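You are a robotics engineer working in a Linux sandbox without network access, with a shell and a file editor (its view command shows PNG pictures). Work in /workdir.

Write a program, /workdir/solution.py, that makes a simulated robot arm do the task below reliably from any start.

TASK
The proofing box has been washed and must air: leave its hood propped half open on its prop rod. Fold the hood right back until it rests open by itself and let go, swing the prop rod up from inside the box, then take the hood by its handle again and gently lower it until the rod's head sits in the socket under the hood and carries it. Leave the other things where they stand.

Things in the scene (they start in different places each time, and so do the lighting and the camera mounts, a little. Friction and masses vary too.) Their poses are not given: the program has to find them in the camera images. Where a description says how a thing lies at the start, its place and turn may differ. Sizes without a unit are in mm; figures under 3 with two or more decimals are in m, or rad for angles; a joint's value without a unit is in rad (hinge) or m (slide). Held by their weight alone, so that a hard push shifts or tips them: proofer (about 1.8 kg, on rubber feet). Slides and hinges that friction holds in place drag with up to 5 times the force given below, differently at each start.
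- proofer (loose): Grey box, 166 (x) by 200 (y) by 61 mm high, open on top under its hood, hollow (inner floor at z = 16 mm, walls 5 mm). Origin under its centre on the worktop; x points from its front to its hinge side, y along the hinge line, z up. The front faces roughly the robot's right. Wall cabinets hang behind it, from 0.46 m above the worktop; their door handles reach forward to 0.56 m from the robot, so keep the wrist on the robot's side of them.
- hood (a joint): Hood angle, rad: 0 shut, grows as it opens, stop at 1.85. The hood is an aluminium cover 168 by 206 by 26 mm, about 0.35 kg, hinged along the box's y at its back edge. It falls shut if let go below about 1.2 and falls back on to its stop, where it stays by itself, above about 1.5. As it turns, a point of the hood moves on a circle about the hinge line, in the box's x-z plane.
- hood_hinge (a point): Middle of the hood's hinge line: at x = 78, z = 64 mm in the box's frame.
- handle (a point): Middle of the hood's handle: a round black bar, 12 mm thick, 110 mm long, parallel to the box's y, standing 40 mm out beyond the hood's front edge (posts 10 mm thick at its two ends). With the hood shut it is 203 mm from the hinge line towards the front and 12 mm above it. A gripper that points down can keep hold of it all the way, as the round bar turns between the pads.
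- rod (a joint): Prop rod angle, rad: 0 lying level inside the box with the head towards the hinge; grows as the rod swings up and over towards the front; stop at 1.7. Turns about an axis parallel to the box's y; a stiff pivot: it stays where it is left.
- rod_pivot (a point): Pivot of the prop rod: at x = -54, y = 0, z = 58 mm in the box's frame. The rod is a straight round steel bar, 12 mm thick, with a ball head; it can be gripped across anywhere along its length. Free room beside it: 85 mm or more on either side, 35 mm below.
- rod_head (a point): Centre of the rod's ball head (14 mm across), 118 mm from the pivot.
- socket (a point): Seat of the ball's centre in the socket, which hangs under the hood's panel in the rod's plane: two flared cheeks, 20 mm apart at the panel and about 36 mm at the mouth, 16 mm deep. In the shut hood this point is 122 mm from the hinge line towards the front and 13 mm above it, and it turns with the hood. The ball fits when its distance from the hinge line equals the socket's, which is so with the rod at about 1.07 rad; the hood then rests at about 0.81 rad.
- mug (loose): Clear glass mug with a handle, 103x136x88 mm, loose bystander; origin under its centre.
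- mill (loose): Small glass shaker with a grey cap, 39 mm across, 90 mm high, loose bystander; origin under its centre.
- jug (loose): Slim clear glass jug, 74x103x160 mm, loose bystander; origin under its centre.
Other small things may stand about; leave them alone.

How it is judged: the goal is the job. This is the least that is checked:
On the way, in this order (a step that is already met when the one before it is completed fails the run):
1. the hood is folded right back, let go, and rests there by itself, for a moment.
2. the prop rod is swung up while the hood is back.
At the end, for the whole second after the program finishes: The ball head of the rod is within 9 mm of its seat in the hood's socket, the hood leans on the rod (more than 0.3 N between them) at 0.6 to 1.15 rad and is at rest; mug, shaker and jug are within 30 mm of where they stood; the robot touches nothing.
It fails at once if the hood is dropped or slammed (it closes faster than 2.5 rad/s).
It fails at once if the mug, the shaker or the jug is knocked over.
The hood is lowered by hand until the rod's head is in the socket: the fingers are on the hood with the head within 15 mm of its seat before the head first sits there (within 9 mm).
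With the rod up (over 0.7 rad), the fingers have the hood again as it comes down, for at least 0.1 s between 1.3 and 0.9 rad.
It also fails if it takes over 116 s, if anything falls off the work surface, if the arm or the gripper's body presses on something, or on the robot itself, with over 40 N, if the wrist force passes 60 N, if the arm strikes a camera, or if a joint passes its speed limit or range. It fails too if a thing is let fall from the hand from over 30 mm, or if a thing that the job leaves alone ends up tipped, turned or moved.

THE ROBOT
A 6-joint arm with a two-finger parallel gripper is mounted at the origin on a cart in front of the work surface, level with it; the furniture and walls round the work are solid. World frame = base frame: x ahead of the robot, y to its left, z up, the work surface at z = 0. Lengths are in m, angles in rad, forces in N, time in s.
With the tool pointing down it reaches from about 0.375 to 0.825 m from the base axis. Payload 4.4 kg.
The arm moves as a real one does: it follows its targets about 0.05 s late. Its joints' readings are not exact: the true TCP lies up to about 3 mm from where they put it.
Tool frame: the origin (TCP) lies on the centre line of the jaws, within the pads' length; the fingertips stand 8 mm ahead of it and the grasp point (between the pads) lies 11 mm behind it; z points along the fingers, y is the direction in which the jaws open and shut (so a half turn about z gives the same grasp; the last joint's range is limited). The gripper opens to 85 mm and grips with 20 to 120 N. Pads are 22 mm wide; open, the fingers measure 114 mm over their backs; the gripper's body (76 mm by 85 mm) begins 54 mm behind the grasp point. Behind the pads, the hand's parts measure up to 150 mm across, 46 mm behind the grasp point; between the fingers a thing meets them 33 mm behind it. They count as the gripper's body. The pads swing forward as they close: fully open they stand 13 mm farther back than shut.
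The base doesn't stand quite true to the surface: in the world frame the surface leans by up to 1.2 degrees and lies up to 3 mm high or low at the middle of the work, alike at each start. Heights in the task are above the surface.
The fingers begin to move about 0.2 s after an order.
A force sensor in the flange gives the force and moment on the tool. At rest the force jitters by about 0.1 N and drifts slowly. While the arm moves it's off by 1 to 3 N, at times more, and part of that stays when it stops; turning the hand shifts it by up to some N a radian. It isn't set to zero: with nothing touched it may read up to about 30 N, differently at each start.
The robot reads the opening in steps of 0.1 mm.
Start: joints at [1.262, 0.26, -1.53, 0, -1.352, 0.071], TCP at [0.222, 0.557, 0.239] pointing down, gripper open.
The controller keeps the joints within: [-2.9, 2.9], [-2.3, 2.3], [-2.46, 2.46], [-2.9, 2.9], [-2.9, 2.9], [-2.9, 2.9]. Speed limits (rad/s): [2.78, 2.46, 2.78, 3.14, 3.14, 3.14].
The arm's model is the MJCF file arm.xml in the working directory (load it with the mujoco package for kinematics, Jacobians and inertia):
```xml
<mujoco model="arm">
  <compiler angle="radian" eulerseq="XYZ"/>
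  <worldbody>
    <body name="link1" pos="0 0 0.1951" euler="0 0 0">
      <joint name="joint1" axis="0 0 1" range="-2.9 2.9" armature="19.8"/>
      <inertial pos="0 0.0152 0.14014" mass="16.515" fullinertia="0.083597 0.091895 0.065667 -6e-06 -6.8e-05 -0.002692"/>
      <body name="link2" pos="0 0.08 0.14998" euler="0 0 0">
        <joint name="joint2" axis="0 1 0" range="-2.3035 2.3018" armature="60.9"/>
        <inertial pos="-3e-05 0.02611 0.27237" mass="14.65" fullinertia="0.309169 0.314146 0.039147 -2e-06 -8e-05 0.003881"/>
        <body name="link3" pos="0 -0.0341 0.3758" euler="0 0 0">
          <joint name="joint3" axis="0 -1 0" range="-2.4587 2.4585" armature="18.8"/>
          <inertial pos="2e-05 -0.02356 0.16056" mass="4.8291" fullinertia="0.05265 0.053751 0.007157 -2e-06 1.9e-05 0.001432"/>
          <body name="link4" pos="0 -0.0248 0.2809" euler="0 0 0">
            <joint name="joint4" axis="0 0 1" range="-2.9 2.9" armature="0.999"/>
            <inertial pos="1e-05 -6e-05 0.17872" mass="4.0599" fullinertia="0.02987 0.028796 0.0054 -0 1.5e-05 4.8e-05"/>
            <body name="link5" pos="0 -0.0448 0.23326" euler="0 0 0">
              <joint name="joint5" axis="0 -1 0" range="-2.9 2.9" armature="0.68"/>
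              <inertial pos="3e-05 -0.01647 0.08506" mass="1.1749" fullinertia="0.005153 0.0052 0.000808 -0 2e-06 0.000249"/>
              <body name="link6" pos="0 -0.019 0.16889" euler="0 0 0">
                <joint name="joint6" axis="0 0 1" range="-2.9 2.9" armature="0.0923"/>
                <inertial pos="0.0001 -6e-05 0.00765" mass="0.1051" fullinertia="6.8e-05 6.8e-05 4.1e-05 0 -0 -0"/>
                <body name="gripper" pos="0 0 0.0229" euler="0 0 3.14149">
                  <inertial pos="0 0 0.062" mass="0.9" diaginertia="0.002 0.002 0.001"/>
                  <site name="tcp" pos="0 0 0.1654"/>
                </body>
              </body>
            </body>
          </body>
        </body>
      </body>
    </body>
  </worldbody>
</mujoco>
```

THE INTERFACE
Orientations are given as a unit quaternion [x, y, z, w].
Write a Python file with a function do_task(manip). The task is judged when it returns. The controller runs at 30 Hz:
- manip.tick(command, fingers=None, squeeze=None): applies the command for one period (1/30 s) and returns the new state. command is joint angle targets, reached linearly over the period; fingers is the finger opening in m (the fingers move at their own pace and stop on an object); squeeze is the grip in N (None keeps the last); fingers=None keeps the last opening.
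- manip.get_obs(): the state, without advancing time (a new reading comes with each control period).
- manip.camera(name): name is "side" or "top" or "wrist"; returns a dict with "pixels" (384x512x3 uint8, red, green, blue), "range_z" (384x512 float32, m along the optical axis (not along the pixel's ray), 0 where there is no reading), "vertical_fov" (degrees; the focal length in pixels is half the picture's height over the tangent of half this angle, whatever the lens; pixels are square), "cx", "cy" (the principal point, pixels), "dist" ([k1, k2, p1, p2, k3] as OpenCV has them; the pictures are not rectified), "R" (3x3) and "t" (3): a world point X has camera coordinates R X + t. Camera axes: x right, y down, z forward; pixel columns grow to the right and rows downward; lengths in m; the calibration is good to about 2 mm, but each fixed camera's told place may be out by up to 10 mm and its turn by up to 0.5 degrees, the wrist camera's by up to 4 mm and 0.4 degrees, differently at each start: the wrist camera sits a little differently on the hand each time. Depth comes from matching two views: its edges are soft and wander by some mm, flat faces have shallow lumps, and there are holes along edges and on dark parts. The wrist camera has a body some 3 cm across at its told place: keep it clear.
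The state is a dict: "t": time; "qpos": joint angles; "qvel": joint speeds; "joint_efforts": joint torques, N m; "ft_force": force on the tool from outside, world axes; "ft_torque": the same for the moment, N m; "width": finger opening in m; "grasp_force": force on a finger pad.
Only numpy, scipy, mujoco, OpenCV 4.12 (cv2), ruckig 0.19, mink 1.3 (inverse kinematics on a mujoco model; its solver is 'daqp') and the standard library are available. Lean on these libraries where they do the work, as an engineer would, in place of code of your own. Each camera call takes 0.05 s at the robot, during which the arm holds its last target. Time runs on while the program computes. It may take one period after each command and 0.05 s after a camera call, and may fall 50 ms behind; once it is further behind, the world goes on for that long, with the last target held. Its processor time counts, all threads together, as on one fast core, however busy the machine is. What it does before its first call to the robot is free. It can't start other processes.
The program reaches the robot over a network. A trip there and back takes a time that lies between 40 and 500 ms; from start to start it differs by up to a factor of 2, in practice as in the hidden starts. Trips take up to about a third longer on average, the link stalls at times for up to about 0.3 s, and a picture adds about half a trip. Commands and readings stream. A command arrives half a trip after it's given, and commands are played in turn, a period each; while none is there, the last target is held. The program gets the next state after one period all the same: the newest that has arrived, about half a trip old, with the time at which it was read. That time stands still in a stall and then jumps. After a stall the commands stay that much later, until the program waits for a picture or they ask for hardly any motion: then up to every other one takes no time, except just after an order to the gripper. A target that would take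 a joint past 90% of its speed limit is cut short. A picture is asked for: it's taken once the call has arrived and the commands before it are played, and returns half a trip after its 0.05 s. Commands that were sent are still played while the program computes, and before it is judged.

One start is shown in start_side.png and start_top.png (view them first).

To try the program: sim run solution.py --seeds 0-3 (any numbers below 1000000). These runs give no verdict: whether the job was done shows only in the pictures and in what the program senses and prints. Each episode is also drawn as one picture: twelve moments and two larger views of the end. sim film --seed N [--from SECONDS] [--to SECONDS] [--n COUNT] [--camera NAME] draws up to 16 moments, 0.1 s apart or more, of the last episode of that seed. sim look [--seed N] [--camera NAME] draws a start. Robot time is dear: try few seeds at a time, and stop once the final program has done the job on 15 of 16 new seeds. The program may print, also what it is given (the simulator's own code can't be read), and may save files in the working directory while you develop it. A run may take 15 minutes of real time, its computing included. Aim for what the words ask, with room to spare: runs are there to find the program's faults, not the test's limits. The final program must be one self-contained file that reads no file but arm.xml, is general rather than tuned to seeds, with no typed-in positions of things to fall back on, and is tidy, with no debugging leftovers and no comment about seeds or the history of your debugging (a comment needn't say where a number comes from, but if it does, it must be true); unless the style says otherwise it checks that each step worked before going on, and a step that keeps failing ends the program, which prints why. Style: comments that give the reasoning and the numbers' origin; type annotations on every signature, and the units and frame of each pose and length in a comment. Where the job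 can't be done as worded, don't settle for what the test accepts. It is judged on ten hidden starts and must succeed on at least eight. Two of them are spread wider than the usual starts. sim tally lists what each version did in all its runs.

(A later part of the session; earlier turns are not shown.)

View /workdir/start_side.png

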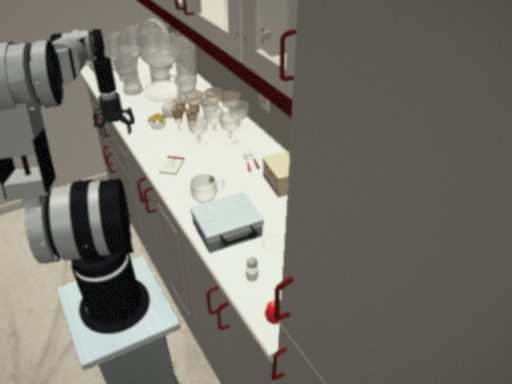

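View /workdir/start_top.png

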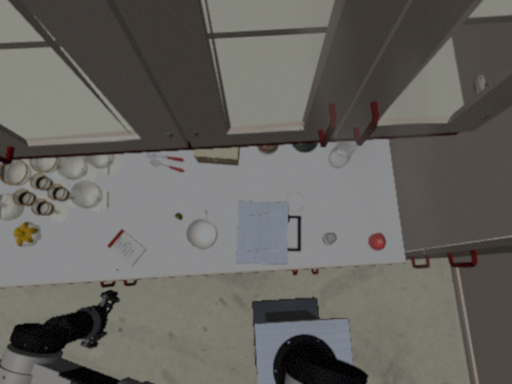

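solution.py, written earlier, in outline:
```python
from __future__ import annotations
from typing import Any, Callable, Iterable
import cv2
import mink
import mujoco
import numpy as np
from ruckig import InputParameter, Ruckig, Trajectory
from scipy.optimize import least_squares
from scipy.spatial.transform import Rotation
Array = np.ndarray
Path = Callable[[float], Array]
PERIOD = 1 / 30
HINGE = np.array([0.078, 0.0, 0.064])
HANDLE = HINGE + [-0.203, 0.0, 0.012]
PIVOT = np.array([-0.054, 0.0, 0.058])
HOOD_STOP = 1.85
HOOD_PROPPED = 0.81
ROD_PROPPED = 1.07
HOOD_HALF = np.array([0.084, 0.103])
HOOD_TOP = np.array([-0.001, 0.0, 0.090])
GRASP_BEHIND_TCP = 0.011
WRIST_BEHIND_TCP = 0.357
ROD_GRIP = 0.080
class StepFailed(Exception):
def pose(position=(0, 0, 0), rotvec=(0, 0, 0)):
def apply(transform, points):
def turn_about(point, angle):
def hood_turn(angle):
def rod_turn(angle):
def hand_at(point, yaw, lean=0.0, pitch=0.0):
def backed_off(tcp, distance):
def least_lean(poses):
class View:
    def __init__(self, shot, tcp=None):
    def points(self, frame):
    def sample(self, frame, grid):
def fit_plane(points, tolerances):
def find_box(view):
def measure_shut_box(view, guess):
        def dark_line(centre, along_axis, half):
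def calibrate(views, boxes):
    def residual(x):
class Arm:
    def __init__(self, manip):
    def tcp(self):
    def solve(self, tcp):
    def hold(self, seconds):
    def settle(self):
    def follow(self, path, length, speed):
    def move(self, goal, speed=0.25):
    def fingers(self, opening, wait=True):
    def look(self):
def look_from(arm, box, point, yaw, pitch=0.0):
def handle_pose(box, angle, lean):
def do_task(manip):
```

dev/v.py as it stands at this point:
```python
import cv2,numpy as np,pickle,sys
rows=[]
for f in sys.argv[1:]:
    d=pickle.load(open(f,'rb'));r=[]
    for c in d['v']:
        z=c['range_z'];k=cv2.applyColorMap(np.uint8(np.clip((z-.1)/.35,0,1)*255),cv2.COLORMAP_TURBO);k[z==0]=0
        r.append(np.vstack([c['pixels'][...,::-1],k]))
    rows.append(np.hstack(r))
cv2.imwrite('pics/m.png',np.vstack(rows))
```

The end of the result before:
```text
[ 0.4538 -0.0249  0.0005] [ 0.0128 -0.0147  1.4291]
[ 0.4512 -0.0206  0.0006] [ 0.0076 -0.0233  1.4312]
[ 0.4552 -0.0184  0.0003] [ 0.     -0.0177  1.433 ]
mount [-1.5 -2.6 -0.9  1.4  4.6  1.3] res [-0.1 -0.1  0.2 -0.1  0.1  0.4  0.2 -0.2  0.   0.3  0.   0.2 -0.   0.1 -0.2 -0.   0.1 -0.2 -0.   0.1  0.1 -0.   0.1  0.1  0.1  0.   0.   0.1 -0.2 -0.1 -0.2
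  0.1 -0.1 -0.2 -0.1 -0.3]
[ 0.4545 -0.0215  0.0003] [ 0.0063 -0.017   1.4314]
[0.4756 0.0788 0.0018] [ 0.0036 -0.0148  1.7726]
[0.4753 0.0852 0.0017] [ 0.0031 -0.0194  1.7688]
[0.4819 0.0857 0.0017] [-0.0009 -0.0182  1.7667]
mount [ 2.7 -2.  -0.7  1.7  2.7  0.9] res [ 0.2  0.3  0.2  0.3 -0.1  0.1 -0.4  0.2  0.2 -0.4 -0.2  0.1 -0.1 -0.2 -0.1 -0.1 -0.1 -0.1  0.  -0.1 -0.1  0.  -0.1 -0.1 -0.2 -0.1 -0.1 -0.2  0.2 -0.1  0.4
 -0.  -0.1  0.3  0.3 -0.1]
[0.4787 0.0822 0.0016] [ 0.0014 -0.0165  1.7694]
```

```bash
cd /workdir; cat solution.py dev/wrap.txt > dev/run.py; sim run dev/run.py --seeds 1
cat > dev/pl.py <<'E'
import sys,pickle,numpy as np,cv2
d=pickle.load(open(sys.argv[1],'rb'));L=d['log']
F=np.array([l[2]['ft_force'] for l in L]);F=F-F[:5].mean(0);t=np.array([l[2]['t'] for l in L]);W=np.array([l[2]['width'] for l in L]);G=np.array([l[2]['grasp_force'] for l in L])
im=np.full((700,1900,3),255,np.uint8);X=lambda t:(t/max(L[-1][2]['t'],1)*1880+10)
for v in range(-20,21,5): cv2.line(im,(0,350-v*15),(1900,350-v*15),(220,220,220));cv2.putText(im,str(v),(0,350-v*15),0,.4,(0,0,0))
for s in range(0,int(t[-1]),5): cv2.putText(im,str(s),(int(X(s)),695),0,.4,(0,0,0))
for y,c in((F[:,0],(0,0,255)),(F[:,1],(0,160,0)),(F[:,2],(255,0,0)),(W*200-20,(0,0,0)),(G/5-20,(200,0,200))):
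    cv2.polylines(im,[np.c_[X(t),350-y*15].astype(np.int32)],False,c)
for k,m in enumerate(d['marks']):
    i=min(m[0],len(t)-1);x=int(X(t[i]));cv2.line(im,(x,0),(x,700),(200,200,150));cv2.putText(im,m[1],(x,15+12*(k%5)),0,.4,(0,0,0))
    if len(sys.argv)>2: print(m[1],'%.1f'%t[i],F[i-3:i].mean(0).round(1),W[i],round(G[i],1))
cv2.imwrite('pics/f.png',im)
V=[c for c in d['v'] if c['name']=='wrist'][3:];r=[]
for c in V:
    z=c['range_z'];k=cv2.applyColorMap(np.uint8(np.clip((z-.1)/.35,0,1)*255),cv2.COLORMAP_TURBO);k[z==0]=0
    r.append(np.vstack([c['pixels'][...,::-1],k]))
while len(r)%4 or not r:r.append(np.zeros((768,512,3),np.uint8))
cv2.imwrite('pics/m.png',np.vstack([np.hstack(r[i:i+4]) for i in range(0,len(r),4)]))
E
python dev/pl.py $(ls -t data/r_* | head -1) v
```

View /workdir/pics/m.png

View /workdir/pics/f.png

```text
seed 1: stopped at 23.62 s: the program stopped with an error, or used up its computing time (23.62 s)
  peaks (forces smoothed over 0.04 s; joint_speed as a share of its limit): {'wrist_N': 34.71, 'joint_speed': 0.56}
  printed:
    Traceback (most recent call last):
      File "/workdir/dev/run.py", line 332, in do_task
        try: _real(s)
             ~~~~~^^^
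      File "/workdir/dev/run.py", line 276, in do_task
        arm.settle(); manip.mark('release'); arm.look()
        ~~~~~~~~~~^^
      File "/workdir/dev/run.py", line 212, in settle
        raise StepFailed("the arm does not reach its target")
    program.StepFailed: the arm does not reach its target
    mount [ 2.5 -2.  -0.4  2.   2.6  0.9] res [-0.1 -0.2  0.3 -0.1 -0.1  0.2  0.1 -0.1  0.2  0.1 -0.1  0.1  0.   0.1
     -0.1 -0.   0.2 -0.1  0.2  0.1 -0.   0.1  0.2 -0.   0.   0.1 -0.2  0.1
     -0.1 -0.1 -0.2  0.  -0.1 -0.2 -0.1 -0.1]
    box [[-1.967e-01 -9.804e-01  4.200e-03  4.788e-01]
     [ 9.803e-01 -1.968e-01 -1.640e-02  8.220e-02]
     [ 1.690e-02  9.000e-04  9.999e-01  1.400e-03]
     [ 0.000e+00  0.000e+00  0.000e+00  1.000e+00]]
    lean 0.08726646259971647
    saved data/r_0.1579_0.5689.pkl t 23.5
seed 1 drawn, picture: /workdir/pics/film_6_1.png
1 run
box 10.8 [-8.   5.9 -0.1] 0.085375 0.0
grip 14.3 [-5.  -0.7  0.1] 0.032 0.0
lift 15.3 [-4.7  0.2  2. ] 0.011125 21.4
```

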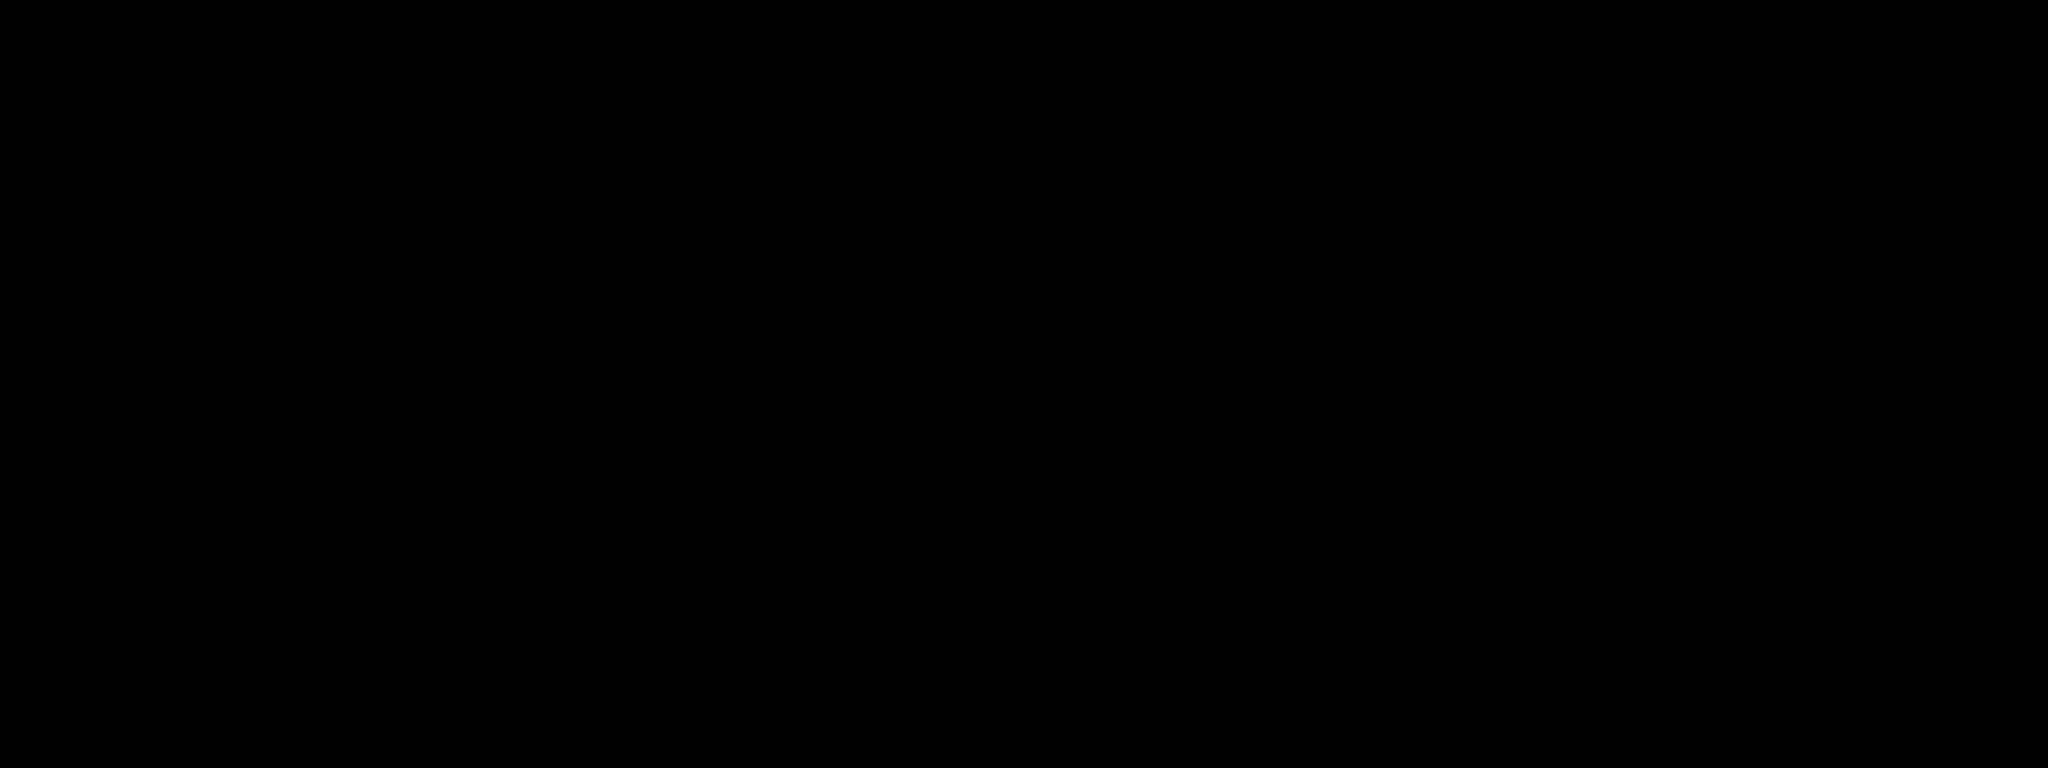

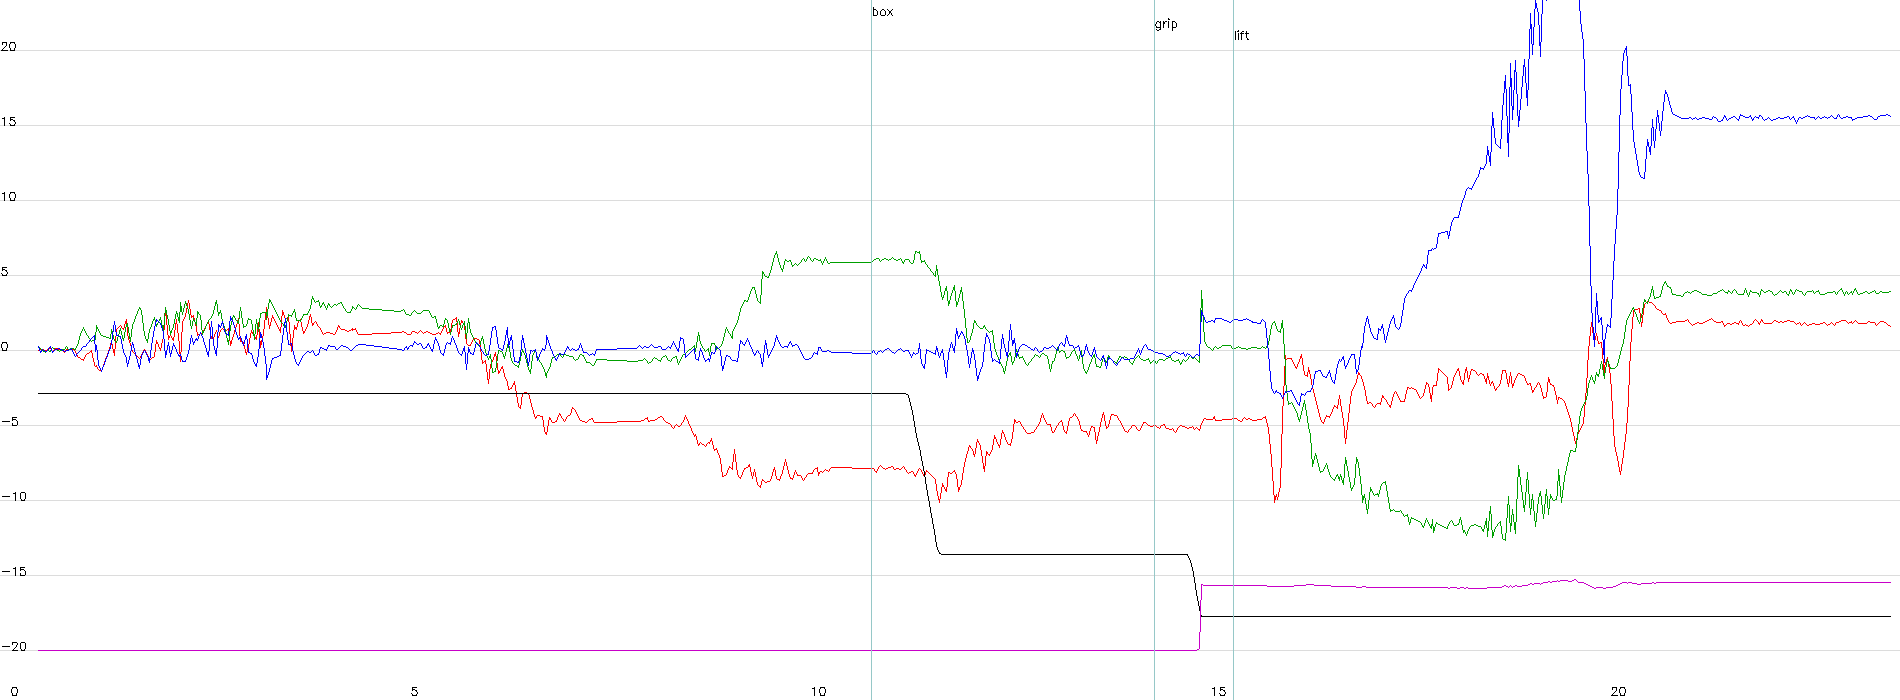

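```bash
cd /workdir; sim film --seed 1 --from 15 --to 21 --n 12 --camera wrist; cat > dev/q.py <<'E'
import sys,pickle;sys.path.insert(0,'.')
from solution import *
np.set_printoptions(precision=1,suppress=True,linewidth=160)
d=pickle.load(open(sys.argv[1],'rb'));L=d['log'];box=d['marks'][0][2]
cfg=mink.Configuration(mujoco.MjModel.from_xml_path('arm.xml'))
def fk(q): cfg.update(q);return np.linalg.inv(box)@cfg.get_transform_frame_to_world('tcp','site').as_matrix()
i0=d['marks'][1][0];F0=L[i0-1][2]['ft_force'];M0=L[i0-1][2]['ft_torque']
for i in range(i0,min(len(L),i0+260),5):
    o=L[i][2];T=fk(o['qpos']);p=apply(T,np.array([0,0,-.011]))-HINGE;th=np.arctan2(p[2],-p[0]);F=box[:3,:3].T@(o['ft_force']-F0)
    print('%.2f th %.3f r %.1f y %.1f'%(o['t'],th-.059,np.hypot(p[0],p[2])*1e3,p[1]*1e3),'F',F,'Fr %.1f Ft %.1f'%(-F[0]*np.cos(th)+F[2]*np.sin(th),F[0]*np.sin(th)+F[2]*np.cos(th)),o['width'],(o['qpos']-L[i][0])*1e3)
E
python dev/q.py data/r_0.1579_0.5689.pkl; ls -t pics | head -1
```

```text
picture: /workdir/pics/part_0_1.png
14.30 th -0.002 r 203.4 y 0.2 F [ 0.3 -0.1 -0.2] Fr -0.3 Ft -0.2 0.032 [-0.2  0.9 -0.  -0.   0.1  0. ]
14.46 th -0.002 r 203.3 y 0.2 F [ 0.4  0.1 -0.5] Fr -0.4 Ft -0.5 0.032 [-0.1  0.9 -0.  -0.   0.1  0. ]
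14.63 th -0.002 r 203.3 y 0.2 F [-0.1 -0.1 -0.3] Fr 0.1 Ft -0.3 0.032 [-0.   0.9 -0.  -0.   0.1  0. ]
14.78 th -0.002 r 203.3 y 0.2 F [ 0.3 -0.1 -0.5] Fr -0.3 Ft -0.5 0.02725 [-0.   0.9 -0.  -0.   0.1 -0. ]
14.89 th -0.002 r 203.3 y 0.2 F [ 4.8 -1.1  2.5] Fr -4.6 Ft 2.8 0.011125 [-0.   0.9  0.1  0.1  0.1  0. ]
15.07 th -0.002 r 203.2 y 0.2 F [ 1.1 -0.6  2. ] Fr -1.0 Ft 2.1 0.011125 [0.1 0.9 0.  0.  0.1 0. ]
15.29 th -0.002 r 203.2 y 0.2 F [ 0.9 -0.7  2. ] Fr -0.7 Ft 2.1 0.011125 [ 0.1  0.9  0.  -0.   0.1  0. ]
15.46 th -0.002 r 203.2 y 0.2 F [ 0.9 -0.6  2. ] Fr -0.8 Ft 2.1 0.011125 [ 0.   3.1 -0.5  0.1  2.9 -0.3]
15.63 th -0.002 r 203.2 y 0.2 F [ 0.9 -0.7  1.8] Fr -0.8 Ft 1.8 0.011125 [-0.8 13.5 -2.8  0.7 15.5 -1.8]
15.80 th 0.000 r 203.3 y 0.0 F [ 3.7  4.4 -3. ] Fr -3.9 Ft -2.7 0.011125 [-3.2 31.6 -7.5  1.8 38.9 -5.7]
15.94 th 0.015 r 203.4 y -0.2 F [-1.1 -4.6 -2.8] Fr 0.9 Ft -2.9 0.011125 [ -7.6  47.8 -13.    3.   62.2 -12. ]
16.12 th 0.061 r 202.2 y 2.8 F [-4.7 -3.6 -3.7] Fr 4.2 Ft -4.2 0.011125 [-11.8  49.9 -18.8   4.4  64.8 -17.4]
16.25 th 0.111 r 201.5 y 4.0 F [-5.4 -2.4 -2.7] Fr 4.9 Ft -3.5 0.011125 [-16.9  51.1 -23.4   5.9  69.7 -22.6]
16.46 th 0.197 r 201.1 y 3.6 F [-6.7  0.6 -1.7] Fr 6.0 Ft -3.4 0.011125 [-19.9  42.7 -21.9   7.4  60.5 -24.8]
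16.62 th 0.260 r 200.6 y 3.5 F [-8.1 -0.5 -0.5] Fr 7.5 Ft -3.0 0.011125 [-24.2  42.3 -22.4   9.   60.5 -29. ]
16.80 th 0.326 r 200.0 y 3.3 F [-8.4 -1.  -0.2] Fr 7.8 Ft -3.3 0.011125 [-28.1  40.2 -22.7  10.7  58.9 -32.8]
16.93 th 0.378 r 200.2 y 3.2 F [-9.1 -0.8  1.6] Fr 8.9 Ft -2.4 0.011125 [-34.3  42.5 -23.9  10.2  61.9 -39.1]
17.11 th 0.449 r 200.2 y 3.1 F [-9.   0.2  1.6] Fr 8.6 Ft -3.0 0.011125 [-37.7  38.4 -23.6  10.3  57.9 -42.2]
17.29 th 0.523 r 200.3 y 3.0 F [-9.9 -0.1  2.5] Fr 9.6 Ft -3.4 0.011125 [-40.1  33.8 -22.9  10.1  53.  -44.2]
17.47 th 0.592 r 200.3 y 2.9 F [-10.3  -0.6   3.9] Fr 10.6 Ft -3.1 0.011125 [-42.8  30.3 -22.4  10.   49.2 -46.7]
17.63 th 0.659 r 200.4 y 2.7 F [-10.7   0.3   5.4] Fr 11.6 Ft -3.0 0.011125 [-46.2  27.3 -22.2   9.9  46.3 -49.9]
17.78 th 0.719 r 200.6 y 2.6 F [-10.6  -0.4   7. ] Fr 12.4 Ft -2.5 0.011125 [-51.5  25.6 -22.5  10.1  45.2 -55. ]
17.97 th 0.792 r 200.6 y 2.4 F [-11.3  -1.    8.1] Fr 13.5 Ft -3.2 0.011125 [-52.4  21.  -21.5  10.   40.1 -55.6]
18.13 th 0.859 r 200.7 y 2.3 F [-10.5  -1.1   9.6] Fr 14.0 Ft -2.5 0.011125 [-55.1  17.7 -21.   10.1  36.7 -58.2]
18.27 th 0.912 r 200.8 y 2.2 F [-11.2  -1.6  10.9] Fr 15.3 Ft -3.1 0.011125 [-62.3  16.3 -21.7  10.7  36.3 -65.4]
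18.45 th 0.985 r 201.0 y 2.0 F [-10.5  -0.7  12.6] Fr 16.1 Ft -2.7 0.011125 [-62.2  11.6 -20.5  10.5  30.9 -65. ]
18.62 th 1.055 r 201.1 y 1.9 F [-10.7  -0.7  13.6] Fr 16.9 Ft -3.6 0.011125 [-62.8   7.5 -19.6  10.5  26.3 -65.4]
18.76 th 1.109 r 201.3 y 1.8 F [-11.3  -1.3  19.3] Fr 22.2 Ft -2.9 0.011125 [-69.7   4.8 -19.9  11.1  24.5 -72.3]
18.97 th 1.192 r 201.6 y 1.7 F [-7.4 -1.3 16.4] Fr 17.9 Ft -1.8 0.011125 [-64.   -0.3 -17.7  10.5  17.9 -66.4]
19.13 th 1.258 r 201.9 y 1.5 F [-8.6 -1.  19.7] Fr 21.2 Ft -3.4 0.011125 [-64.7  -4.1 -16.7  10.6  13.9 -67. ]
19.29 th 1.322 r 202.3 y 1.4 F [-9.  -0.9 29.2] Fr 30.4 Ft -3.3 0.011125 [-66.3  -8.  -15.9  10.8  10.  -68.8]
19.39 th 1.362 r 202.6 y 1.2 F [-8.9  0.  32.7] Fr 33.7 Ft -3.9 0.011125 [-77.7 -12.1 -16.7  11.9   7.3 -80.4]
19.63 th 1.460 r 203.8 y 1.2 F [-2.8  0.9 22. ] Fr 22.1 Ft -1.6 0.011125 [-64.  -17.5 -13.8  11.8   1.3 -66.8]
19.80 th 1.527 r 204.4 y 1.9 F [-2.4 -5.2  0.3] Fr 0.2 Ft -2.4 0.011125 [-63.  -24.3 -15.2  12.8  -2.1 -66.1]
19.93 th 1.577 r 204.8 y 2.2 F [-1.6 -3.8  0.6] Fr 0.5 Ft -1.6 0.011125 [-67.2 -29.6 -15.4  12.3  -7.2 -70.4]
20.13 th 1.653 r 204.5 y 1.8 F [ 1.7  3.  16.8] Fr 16.9 Ft -0.7 0.011125 [-55.3 -24.4  -9.2   8.6 -13.  -57.8]
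20.26 th 1.701 r 204.4 y 2.1 F [ 2.6 -5.8 17.6] Fr 17.8 Ft -0.8 0.011125 [-46.1 -21.   -5.9   7.6 -16.3 -48.6]
20.47 th 1.776 r 204.6 y 2.5 F [ 2.5 -8.9 14. ] Fr 14.1 Ft -1.2 0.011125 [-17.4 -11.8  -3.1   4.8 -10.9 -19.7]
20.63 th 1.814 r 204.5 y 2.5 F [ 3.1 -8.5 14.3] Fr 14.5 Ft -1.3 0.011125 [-2.5 -5.4 -1.4  3.6 -6.6 -5.2]
20.75 th 1.823 r 204.6 y 2.4 F [ 3.9 -7.7 16.1] Fr 16.5 Ft -1.3 0.011125 [ 1.2 -3.7 -0.9  3.4 -5.5 -1.4]
20.97 th 1.824 r 204.6 y 2.4 F [ 3.6 -7.9 15.4] Fr 15.7 Ft -1.3 0.011125 [ 1.6 -3.5 -0.8  3.3 -5.4 -0.7]
21.09 th 1.824 r 204.6 y 2.4 F [ 3.6 -7.7 15.3] Fr 15.7 Ft -1.3 0.011125 [ 1.6 -3.5 -0.8  3.3 -5.4 -0.7]
21.29 th 1.824 r 204.6 y 2.4 F [ 3.5 -7.8 15.5] Fr 15.8 Ft -1.4 0.011125 [ 1.6 -3.5 -0.8  3.3 -5.4 -0.7]
21.47 th 1.824 r 204.6 y 2.4 F [ 3.5 -7.6 15.2] Fr 15.5 Ft -1.4 0.011125 [ 1.6 -3.5 -0.8  3.3 -5.4 -0.7]
21.63 th 1.824 r 204.6 y 2.4 F [ 3.4 -7.9 15.6] Fr 15.9 Ft -1.5 0.011125 [ 1.6 -3.5 -0.8  3.3 -5.4 -0.7]
21.78 th 1.824 r 204.6 y 2.4 F [ 3.6 -7.6 15.2] Fr 15.6 Ft -1.3 0.011125 [ 1.6 -3.5 -0.8  3.3 -5.4 -0.7]
21.93 th 1.824 r 204.6 y 2.4 F [ 3.6 -7.6 15.3] Fr 15.6 Ft -1.3 0.011125 [ 1.6 -3.5 -0.8  3.3 -5.4 -0.7]
22.13 th 1.824 r 204.6 y 2.4 F [ 3.7 -7.8 15.4] Fr 15.8 Ft -1.2 0.011125 [ 1.6 -3.5 -0.8  3.3 -5.4 -0.7]
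22.29 th 1.824 r 204.6 y 2.4 F [ 3.4 -7.7 15.5] Fr 15.8 Ft -1.5 0.011125 [ 1.6 -3.5 -0.8  3.3 -5.4 -0.7]
22.47 th 1.824 r 204.6 y 2.4 F [ 3.6 -7.5 15.6] Fr 15.9 Ft -1.3 0.011125 [ 1.6 -3.5 -0.8  3.3 -5.4 -0.7]
22.60 th 1.824 r 204.6 y 2.4 F [ 3.7 -7.6 15.5] Fr 15.9 Ft -1.3 0.011125 [ 1.6 -3.5 -0.8  3.3 -5.4 -0.7]
22.80 th 1.824 r 204.6 y 2.4 F [ 3.7 -7.6 15.4] Fr 15.8 Ft -1.2 0.011125 [ 1.6 -3.5 -0.8  3.3 -5.4 -0.7]
part_0_1.png
```

View /workdir/pics/part_0_1.png

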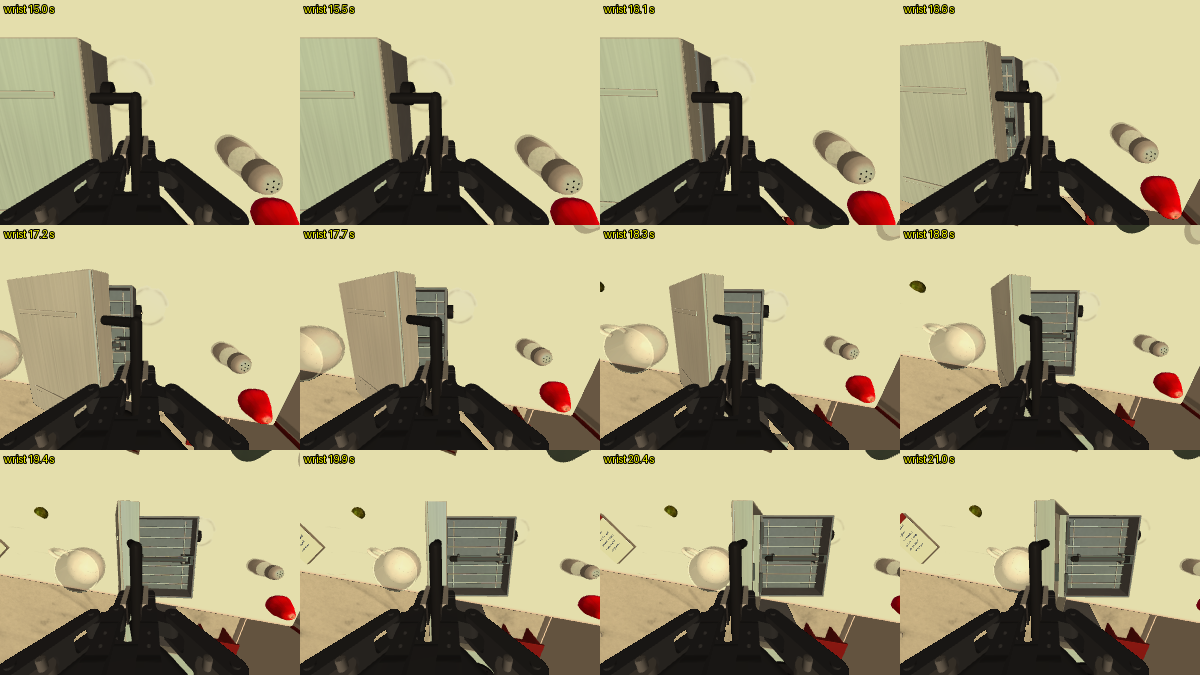

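```bash
cd /workdir; cat > dev/lag.py <<'E'
import sys,pickle,numpy as np
np.set_printoptions(precision=1,suppress=True,linewidth=160)
d=pickle.load(open(sys.argv[1],'rb'));L=d['log']
Q=np.array([l[0] for l in L]);P=np.array([l[2]['qpos'] for l in L]);V=np.array([l[2]['qvel'] for l in L]);t=np.array([l[2]['t'] for l in L])
from scipy.interpolate import interp1d
n=d['marks'][1][0]+230
D=interp1d(np.arange(len(Q)),Q,axis=0)
for i in range(5,n,6):
    s=np.linspace(max(0,i-25),i,500);e=P[i]-D(s);k=np.argmin((e**2).sum(1))
    print('%.2f lag %.1f'%(t[i],i-s[k]),e[k]*1e3,V[i]*100,L[i][2]['joint_efforts'])
E
python dev/lag.py data/r_0.1579_0.5689.pkl
```

```text
0.50 lag 5.0 [ 0.  0.  0.  0. -0.  0.] [ 0.  -0.1 -0.  -0.   0.   0. ] [ -0.1 -81.7  51.8  -1.3  -0.    0. ]
0.68 lag 11.0 [ 0.  0.  0.  0. -0.  0.] [ 0. -0. -0.  0. -0.  0.] [ -1.6 -80.2  46.9  -1.3   0.   -0.1]
0.88 lag 13.7 [ 0.8  0.4  2.5  0.2 -0.7 -3.9] [ -3.6  -6.1  -5.   -0.   -0.  -11.2] [ -38.  -153.9  -21.    -2.6    4.1   -0.8]
1.07 lag 13.1 [ 0.4  3.   2.6  3.1 -0.9 -6. ] [-20.3 -30.9 -41.    0.    7.1 -34. ] [ -37.9 -177.3  -22.7   -8.6    6.4   -0.9]
1.30 lag 11.7 [ 1.3 -0.3  1.6  3.4 -2.2 -1.7] [-32.5 -44.2 -48.3  -3.2   8.3 -53.4] [-29.9 -91.9  -1.3  -7.8   6.5  -0.8]
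1.47 lag 12.6 [ 1.6 -4.   1.6  3.5 -2.5  0.2] [-35.2 -38.7 -42.3  -3.    6.8 -57. ] [-29.  -66.4   2.7  -7.8   6.6  -0.8]
1.72 lag 11.1 [ 1.9 -3.7  1.4  3.5 -2.5  0.2] [-40.7 -32.8 -35.3  -2.4   5.1 -62.6] [-30.6 -70.4   3.7  -7.8   6.6  -0.8]
1.92 lag 11.1 [ 2.  -4.1  0.9  3.5 -2.4  0.2] [-45.4 -28.9 -29.5  -1.7   4.4 -67.5] [-31.4 -58.6   5.8  -7.8   6.6  -0.8]
2.12 lag 11.1 [ 2.2 -5.   0.5  3.4 -2.4  0.2] [-50.  -23.2 -23.2  -0.9   4.4 -72.3] [-31.9 -47.8   7.9  -7.7   6.6  -0.8]
2.30 lag 11.6 [ 2.3 -5.7  0.   3.4 -2.4  0.2] [-53.8 -17.  -17.2  -0.    4.7 -76.3] [-32.1 -39.3  10.2  -7.7   6.7  -0.8]
2.52 lag 11.2 [ 1.3 -6.7 -0.6  1.8 -2.4 -1.1] [-57.2  -8.7  -9.5   0.    5.8 -80. ] [-31.4 -31.3  12.6  -4.8   6.8  -0.8]
2.69 lag 11.9 [ 1.1 -7.1 -0.9 -1.5 -2.4 -1.1] [-59.   -1.3  -3.3   0.1   6.7 -82.1] [-30.5 -26.2  14.8   0.7   6.8  -0.8]
2.92 lag 11.2 [ -0.1 -14.   -4.7  -5.   -2.2  -2.4] [-59.3   4.3  -0.    4.1   7.9 -82.8] [-28.9  56.2  47.1   5.    6.8  -0.8]
3.11 lag 11.6 [ -2.2 -16.4 -13.2  -4.8  -2.   -5.2] [-58.   16.9  11.5   4.9   8.2 -81.9] [-27.4  49.4  80.1   5.2   6.9  -0.8]
3.24 lag 13.6 [ -2.3 -15.  -12.2  -4.8  -2.   -5.2] [-56.3  22.   17.7   5.5   7.9 -80.4] [-25.8  37.9  72.3   5.2   6.9  -0.8]
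3.52 lag 11.4 [-5.2 -9.9 -9.5 -4.9 -2.  -3.7] [-32.   20.2  16.    3.7   3.8 -44.8] [  3.4 -24.4  57.1   5.2   6.7  -0.6]
3.72 lag 11.9 [-4.4 -5.3 -6.7 -3.1 -1.4 -1.9] [-4.3  5.7  6.2  2.5  1.3 -8.9] [ -0.6 -30.3  57.9   5.    6.7  -0.6]
3.92 lag 15.9 [-2.  -4.1 -2.5 -1.2 -0.6 -1.4] [ 0.  -0.   0.9  0.6  0.2 -0.1] [ 3.4  3.  61.   5.1  6.8 -0.7]
4.11 lag 21.3 [-1.6 -3.2 -1.2 -0.5 -0.2 -0.7] [0.1 1.7 0.8 0.1 0.1 0.1] [ 8.4 10.3 62.   5.1  6.8 -0.7]
4.28 lag 25.0 [-1.1 -0.5 -0.5 -0.2 -0.1  0. ] [-0.   1.3  0.2  0.1  0.   0. ] [12.8 -1.4 61.7  5.   6.8 -0.7]
4.95 lag 25.0 [-0.1  0.4 -0.  -0.  -0.   0. ] [ 0.6 -0.1  0.   0.  -0.1 -0. ] [19.1  0.3 62.1  5.1  6.8 -0.7]
5.12 lag 8.9 [ 0.3  0.4  0.  -0.  -0.  -0. ] [-0.  -0.   0.  -0.1 -0.1  0. ] [20.1  0.3 62.1  5.1  6.8 -0.7]
5.35 lag 9.2 [-0.4  1.2  0.9  1.4  0.6 -0. ] [ 3.7  0.  -0.   0.1  0.1 37.3] [ 28.4 -17.   53.3   1.8   5.4   1. ]
5.53 lag 10.4 [-0.8  4.5  4.4  7.4  4.   0.4] [  9.7  -0.   -0.1   0.   -0.  102.8] [ 34.4 -51.1  32.1  -8.4   0.    1. ]
5.73 lag 11.2 [0.4 8.4 9.8 8.3 9.1 2.2] [ 13.2  -1.4  -0.1  -5.2  -6.5 158.3] [ 31.8 -71.8   6.9  -8.3  -6.5   1.9]
5.94 lag 10.9 [ 0.1  7.7 10.8  8.3  9.1  0.4] [ 15.9  -1.2  -1.4  -3.3  -8.8 160.5] [ 19.4 -56.1  10.9  -7.7  -6.4   0.9]
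6.15 lag 10.7 [0.5 6.9 9.8 8.3 9.2 0.3] [ 13.3  -0.    0.1   0.1  -9.4 156.9] [ 20.  -50.7  15.6  -7.5  -6.5   0.9]
6.35 lag 10.7 [0.5 5.6 7.7 4.7 9.2 0. ] [ 11.1   0.1   0.   -0.1  -8.8 149.8] [ 18.9 -39.4  26.6  -1.1  -6.5   0.8]
6.53 lag 11.2 [ 1.   4.9  6.1 -0.5  9.1 -0.1] [ 6.7 -0.1 -0.1  4.6 -5.1 99.4] [ 15.6 -37.4  32.9   5.3  -6.4   0.6]
6.71 lag 12.2 [ 1.2  4.9  5.6 -0.   9.1  0.3] [ 2.1 -0.  -0.   1.6 -1.6 34.5] [ 16.1 -38.8  34.2   4.9  -6.4   0.5]
6.93 lag 14.1 [ 0.7  5.   5.5 -0.   4.   0.2] [ 0.   0.   0.   0.  -1.7  0.6] [ 14.3 -71.8  11.8   5.   -6.5   0.7]
7.13 lag 19.4 [ 0.7  2.2  3.7 -0.   1.6  0. ] [-0.  -2.1 -2.5  0.  -0.7  0.1] [ 11.1 -62.5   6.8   5.   -6.5   0.7]
7.33 lag 25.0 [ 0.7 -0.4  0.5 -0.1  0.7 -0.1] [-0.  -0.4 -0.3  0.  -0.3  0.2] [  7.9 -57.1  10.4   5.1  -6.5   0.7]
7.98 lag 6.0 [ 0.7 -0.4  0.4 -0.1  0.  -0. ] [ 0.   0.   0.   0.1 -0.   0. ] [ -2.3 -58.6   4.7   5.4  -6.5   0.7]
8.22 lag 9.2 [ 0.6 -0.5  0.4 -0.1 -0.  -0. ] [-0.   0.   0.   0.1  0.   7.5] [ -5.3 -56.3   3.4   5.6  -6.4   0.8]
8.36 lag 11.5 [ 0.2 -0.9 -0.1 -0.6 -0.4  0.1] [-0.  -0.  -0.  -0.  -0.1 38.7] [ -2.2 -48.    6.5   6.6  -5.5   1. ]
8.60 lag 10.4 [-2.9 -3.6 -3.1  0.3 -4.   1.2] [  0.1   0.    0.    1.8  -0.1 122.8] [ 24.1 -20.1  23.7   5.1  -0.    1.1]
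8.80 lag 11.2 [-4.2 -6.3 -5.9  0.4 -9.1  1.4] [ 2.2  0.   0.1  0.9 -0.  50.8] [16.8 -4.3 34.7  4.8  6.7 -0.8]
9.03 lag 11.1 [-4.4 -8.5 -8.4  0.3 -9.2  0.1] [  4.    0.9  -0.1   0.1   3.7 147.5] [21.4 11.5 48.4  5.   6.6  1. ]
9.22 lag 11.4 [ -4.3  -8.2 -10.4   1.3  -9.2   0.1] [  4.6   1.6   0.    0.1   3.7 149. ] [21.6  4.7 57.7  3.2  6.6  0.9]
9.41 lag 11.6 [ -4.2  -8.  -12.4   4.2  -9.2  -0.4] [  4.9   1.4  -0.   -0.1   3.1 134.6] [20.2  4.7 67.5 -1.4  6.5  0.7]
9.62 lag 11.5 [ -3.7  -7.8 -11.7   7.6  -9.1   1.2] [ 2.6  1.   1.1 -0.   1.3 64.4] [17.7  2.3 60.2 -6.3  6.5  0.5]
9.82 lag 11.9 [ -3.3  -7.1 -10.4   6.5  -6.6   0.6] [ 1.   1.4  3.1 -4.5  3.4  6.2] [20.7 13.5 69.5 -7.6  6.5  0.6]
10.03 lag 16.0 [-1.3 -2.3 -2.4  2.4 -2.5  0.2] [ 0.8  2.4  2.4 -1.2  1.2 -0. ] [19.8  0.  57.7 -7.6  6.5  0.7]
10.19 lag 21.0 [-0.4  0.2 -1.   1.1 -1.2  0.1] [ 0.3  0.5  0.  -0.6  0.6  0.1] [19.9 -3.  61.7 -7.7  6.6  0.7]
10.86 lag 25.0 [ 0.   0.3 -0.1  0.1 -0.1  0.1] [-0.   0.   0.1 -0.  -0.   0.1] [20.2 -0.9 61.9 -7.7  6.6  0.6]
11.06 lag 25.0 [-0.   0.3 -0.   0.  -0.   0.1] [-0.  0.  0. -0.  0. -0.] [20.2 -0.9 61.9 -7.6  6.6  0.6]
11.27 lag 10.2 [ 1.6 -0.   1.  -0.   0.1 -0.1] [  0.   -0.   -0.1  -0.3   3.5 -26.5] [-8.2  4.7 49.7 -7.7  6.9 -0.9]
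11.39 lag 12.9 [ 6.1 -1.   4.8  0.1  0.2 -1.6] [ -4.9   0.7   0.1  -0.6   8.6 -65.3] [-39.2  14.9  21.5  -7.9   7.2  -1.1]
11.65 lag 11.2 [ 7.9 -1.8 12.4 -0.   0.2 -1.8] [ -21.4    5.2  -12.1   -0.1   21.  -156.6] [-30.9  15.7   1.9  -7.5   7.2  -1.1]
11.86 lag 10.9 [ 6.8 -1.5 10.2 -3.1  0.1 -1.1] [ -23.9    8.    -8.9   -0.1   22.1 -167.7] [-25.   12.2   9.5  -1.9   7.1  -1. ]
12.06 lag 10.9 [ 6.7 -1.6 10.2 -8.8  0.1 -1.1] [ -24.8   10.7   -5.6    6.1   21.  -170.3] [-25.6  15.1   8.8   5.6   7.1  -1. ]
12.24 lag 11.7 [ 6.9 -1.9 10.  -8.5  0.1 -1.1] [ -25.1   13.1   -2.4    7.1   19.5 -169.5] [-27.6  18.3   9.5   5.4   7.   -1. ]
12.43 lag 12.0 [ 5.3 -0.5  9.7 -8.5  0.2 -0.8] [ -19.6   13.9   -0.     6.1   12.5 -123.2] [-11.3 -10.1  12.4   5.3   6.7  -0.6]
12.62 lag 12.6 [ 4.1  2.8  8.1 -8.4  0.3 -0.2] [ -7.1   6.1  -0.1   2.4   4.3 -45.7] [ -8.8 -33.3  20.    5.1   6.6  -0.4]
12.87 lag 14.0 [ 3.5  2.6  6.7 -3.7  0.6 -0.3] [-0.8  0.  -2.4  1.6  1.3 -0.6] [-22.1 -33.9  -0.5   5.2   6.9  -0.7]
13.06 lag 10.0 [ 1.6 -1.8  1.3 -1.6  1.8  0.3] [-0.7  1.7 -3.4  0.7  7.1 -0.2] [-20.4  27.4   6.8   5.2   7.3  -0.7]
13.24 lag 12.0 [ 0.4 -1.9  0.2 -0.7  1.4  0.1] [-0.   8.3 -1.8  0.6 13.2 -0.3] [-20.1  33.9   2.5   5.3   7.7  -0.7]
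13.45 lag 11.4 [-0.8 -0.5  0.2 -0.2  0.6  0.1] [ 0.  16.8 -4.2  0.7 17.  -0.3] [-11.8   6.6   5.2   5.2   7.1  -0.7]
13.67 lag 10.6 [-2.1  1.6 -0.2 -0.1 -1.3  0. ] [ 0.  13.5 -2.2  0.5 16.2 -0.3] [  2.7 -14.4   5.8   5.2   7.   -0.7]
13.87 lag 10.5 [-3.   1.2 -0.  -0.1 -0.9  0. ] [ 0.   8.2 -1.1  0.4  9.2 -0.2] [ 18.9 -26.6   5.5   5.2   6.7  -0.7]
14.06 lag 8.5 [-2.4  0.9 -0.  -0.  -0.7  0. ] [ 1.4  0.8 -0.1  0.1  1.9 -0.1] [ 20.7 -28.7   5.2   5.2   6.7  -0.7]
14.26 lag 13.0 [-0.4  0.9 -0.  -0.   0.1  0. ] [ 0.5 -0.1  0.  -0.1 -0.  -0. ] [ 19.2 -35.3   5.1   5.3   6.7  -0.7]
14.46 lag 19.0 [-0.1  0.9 -0.  -0.   0.1  0. ] [ 0.1 -0.  -0.1 -0.   0.1 -0. ] [ 19.9 -41.1   5.2   5.3   6.5  -0.7]
14.67 lag 25.0 [-0.   0.9 -0.  -0.   0.1  0. ] [ 0.1 -0.1  0.   0.  -0.  -0. ] [ 20.  -47.1   5.2   5.3   6.4  -0.7]
14.83 lag 25.0 [-0.   0.9 -0.  -0.   0.1  0. ] [ 0.  -0.  -0.1 -0.1  0.  -0. ] [ 20.  -51.9   5.2   5.3   6.3  -0.7]
15.03 lag 25.0 [ 0.1  0.9  0.  -0.   0.1  0. ] [ 0.  0.  0.  0.  0. -0.] [ 19.3 -57.2   5.2   5.3   6.2  -0.7]
15.25 lag 25.0 [ 0.1  0.9  0.  -0.   0.1  0. ] [-0.  0. -0. -0.  0.  0.] [ 19.3 -63.6   5.2   5.3   6.   -0.7]
15.46 lag 25.0 [ 0.1  0.9  0.  -0.   0.1  0. ] [-0.1  0.  -0.1  0.1  0.1 -0. ] [ 19.3 -69.5   5.2   5.3   5.8  -0.7]
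15.66 lag 25.0 [ 0.1  0.9  0.  -0.   0.1  0. ] [-0. -0. -0.  0.  0. -0.] [ 19.4 -79.6   5.7   5.3   5.2  -0.7]
15.84 lag 14.7 [ 0.1 -0.6 -0.2  0.1  0.5 -0. ] [ 0.1 -2.9 -0.1  0.   0.1 -0. ] [  21.2 -101.3   12.2    4.9   -3.    -0.5]
16.02 lag 13.3 [-0.  -1.3 -2.6  0.6  0.5 -1.6] [  1.  -11.    0.1  -0.  -15.2   0. ] [  23.  -107.7   36.7    3.3   -8.4    0.7]
16.23 lag 12.2 [ 0.1 -3.5 -8.4  2.1  0.7 -1.2] [  2.6 -15.    2.6  -0.1 -16.9   3.7] [ 23.9 -76.8  62.8   0.8  -8.1   0.6]
16.46 lag 11.3 [-0.3 -4.1 -8.3  4.   0.8 -1.3] [  4.  -12.9   3.6   0.  -16.    5.2] [ 26.1 -73.5  59.2  -2.   -6.9   0.6]
16.63 lag 12.1 [-0.  -4.2 -8.1  5.5  0.6 -1. ] [  5.1 -12.4   3.7   0.5 -15.8   6.2] [ 26.4 -74.5  59.3  -4.4  -7.2   0.6]
16.86 lag 12.0 [ 0.3 -4.2 -8.   6.3  0.6 -0.6] [  6.6 -11.3   4.   -1.8 -15.2   7.4] [ 26.6 -78.2  59.8  -5.   -7.8   0.6]
17.06 lag 11.9 [ 0.4 -4.3 -7.8  5.8  0.5 -0.5] [  7.8 -11.6   3.6  -0.9 -14.6   8.6] [ 27.2 -68.   59.4  -4.7  -7.1   0.6]
17.26 lag 11.9 [ 0.4 -4.4 -7.8  5.6  0.9 -0.5] [  9.  -10.5   3.8  -0.9 -14.1   9.9] [ 27.6 -65.9  59.6  -4.4  -7.1   0.6]
17.47 lag 11.7 [ 0.7 -4.5 -7.6  5.3  0.8 -0.1] [ 10.2  -9.8   3.9  -1.2 -13.2  10.9] [ 28.2 -64.1  59.2  -4.   -7.2   0.7]
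17.67 lag 11.7 [ 0.8 -4.5 -7.4  5.   1.   0. ] [ 11.2  -8.9   4.   -1.9 -12.2  12. ] [ 28.7 -61.3  58.5  -3.7  -7.2   0.7]
17.79 lag 13.9 [ 0.8 -4.6 -7.3  4.8  1.1  0.2] [ 11.9  -8.4   3.8  -1.1 -11.6  12.7] [ 29.  -59.6  58.1  -3.5  -7.2   0.7]
18.05 lag 12.2 [ 1.  -4.6 -7.1  4.7  1.4  0.4] [ 13.2  -7.1   3.9  -1.5 -10.5  13.9] [ 28.9 -56.8  57.3  -3.4  -7.3   0.7]
18.23 lag 12.6 [ 1.  -4.5 -6.9  4.7  1.8  0.3] [14.2 -6.2  3.7 -1.4 -9.4 14.7] [ 29.  -54.8  56.5  -3.3  -7.3   0.7]
18.45 lag 12.1 [ 1.1 -4.5 -6.7  4.5  2.   0.4] [15.1 -5.1  3.6 -1.4 -8.3 15.5] [ 29.1 -52.3  55.5  -3.1  -7.3   0.7]
18.66 lag 11.9 [ 1.2 -4.5 -6.4  4.5  2.1  0.6] [15.8 -3.9  3.5 -1.9 -6.8 16.2] [ 29.  -49.8  54.1  -2.9  -7.2   0.6]
18.82 lag 13.1 [ 1.1 -4.6 -6.2  4.6  2.4  0.4] [16.3 -3.3  3.5 -1.5 -6.1 16.5] [ 28.6 -48.3  53.5  -3.3  -7.1   0.6]
19.07 lag 11.6 [ 1.2 -4.7 -5.8  4.5  2.5  0.5] [16.8 -1.6  3.2 -2.1 -4.6 17.1] [ 28.2 -45.   50.9  -3.   -7.    0.6]
19.26 lag 11.8 [ 1.4 -4.8 -5.4  4.6  2.6  0.5] [16.9 -0.7  3.4 -1.4 -3.2 17.3] [ 27.4 -42.3  49.   -3.4  -6.9   0.6]
19.39 lag 13.8 [ 1.2 -5.  -5.   4.7  2.7  0.3] [17.2  0.1  3.2 -1.9 -2.6 17.4] [ 27.  -39.4  46.9  -3.4  -6.7   0.6]
19.67 lag 11.6 [ 1.9 -7.8 -5.1  6.1  2.8  0.5] [17.3  0.   1.4 -1.   0.1 17.4] [24.1 -5.8 50.4 -5.5 -6.8  0.6]
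19.86 lag 11.9 [  2.4 -11.3  -7.5   6.4   3.1   1. ] [17.2  2.1  2.1 -3.5 -0.3 18. ] [23.5 31.  64.6 -6.4 -7.   0.7]
20.06 lag 11.7 [ 1.9 -8.5 -5.2  3.7  0.6  1. ] [17.1  7.4  5.1 -3.2 -0.1 17.5] [23.  26.4 62.8 -6.8 -4.2  0.7]
20.23 lag 12.6 [ 1.7 -3.9 -1.4  3.4 -3.3  0.5] [16.5  6.1  2.8 -1.9  0.2 16.7] [21.2  5.7 49.2 -6.8  1.7  0.7]
20.47 lag 11.5 [ 2.5 -3.8 -1.2  3.  -5.   0.8] [12.4  4.7  1.2 -1.2  3.7 12.1] [14.8 10.8 51.8 -6.4  3.4  0.6]
20.67 lag 11.9 [ 2.9 -3.1 -0.9  3.2 -4.9  0.3] [ 4.1  2.   0.6 -0.4  1.3  4. ] [12.8  2.3 49.2 -6.6  3.2  0.6]
20.87 lag 15.7 [ 2.8 -3.  -0.7  3.1 -5.   0.5] [ 0.1 -0.   0.1  0.1 -0.1  0.2] [15.6  5.  49.  -6.6  3.5  0.6]
21.07 lag 21.6 [ 2.7 -3.  -0.7  3.2 -5.   0.5] [ 0.  -0.   0.  -0.  -0.1 -0. ] [15.3  4.9 49.  -6.6  3.5  0.6]
21.27 lag 25.0 [ 1.7 -3.5 -0.8  3.3 -5.3 -0.6] [-0.   0.  -0.   0.  -0.1  0. ] [15.3  4.9 49.  -6.6  3.5  0.6]
21.47 lag 25.0 [ 1.6 -3.5 -0.8  3.3 -5.4 -0.7] [ 0.  -0.  -0.1 -0.   0.  -0. ] [15.3  4.9 49.  -6.6  3.5  0.6]
21.67 lag 25.0 [ 1.6 -3.5 -0.8  3.3 -5.4 -0.7] [ 0.  -0.   0.  -0.  -0.1 -0. ] [15.4  4.9 49.  -6.6  3.5  0.6]
21.85 lag 25.0 [ 1.6 -3.5 -0.8  3.3 -5.4 -0.7] [-0.   0.   0.   0.  -0.   0.1] [15.3  4.9 49.  -6.6  3.5  0.6]
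```

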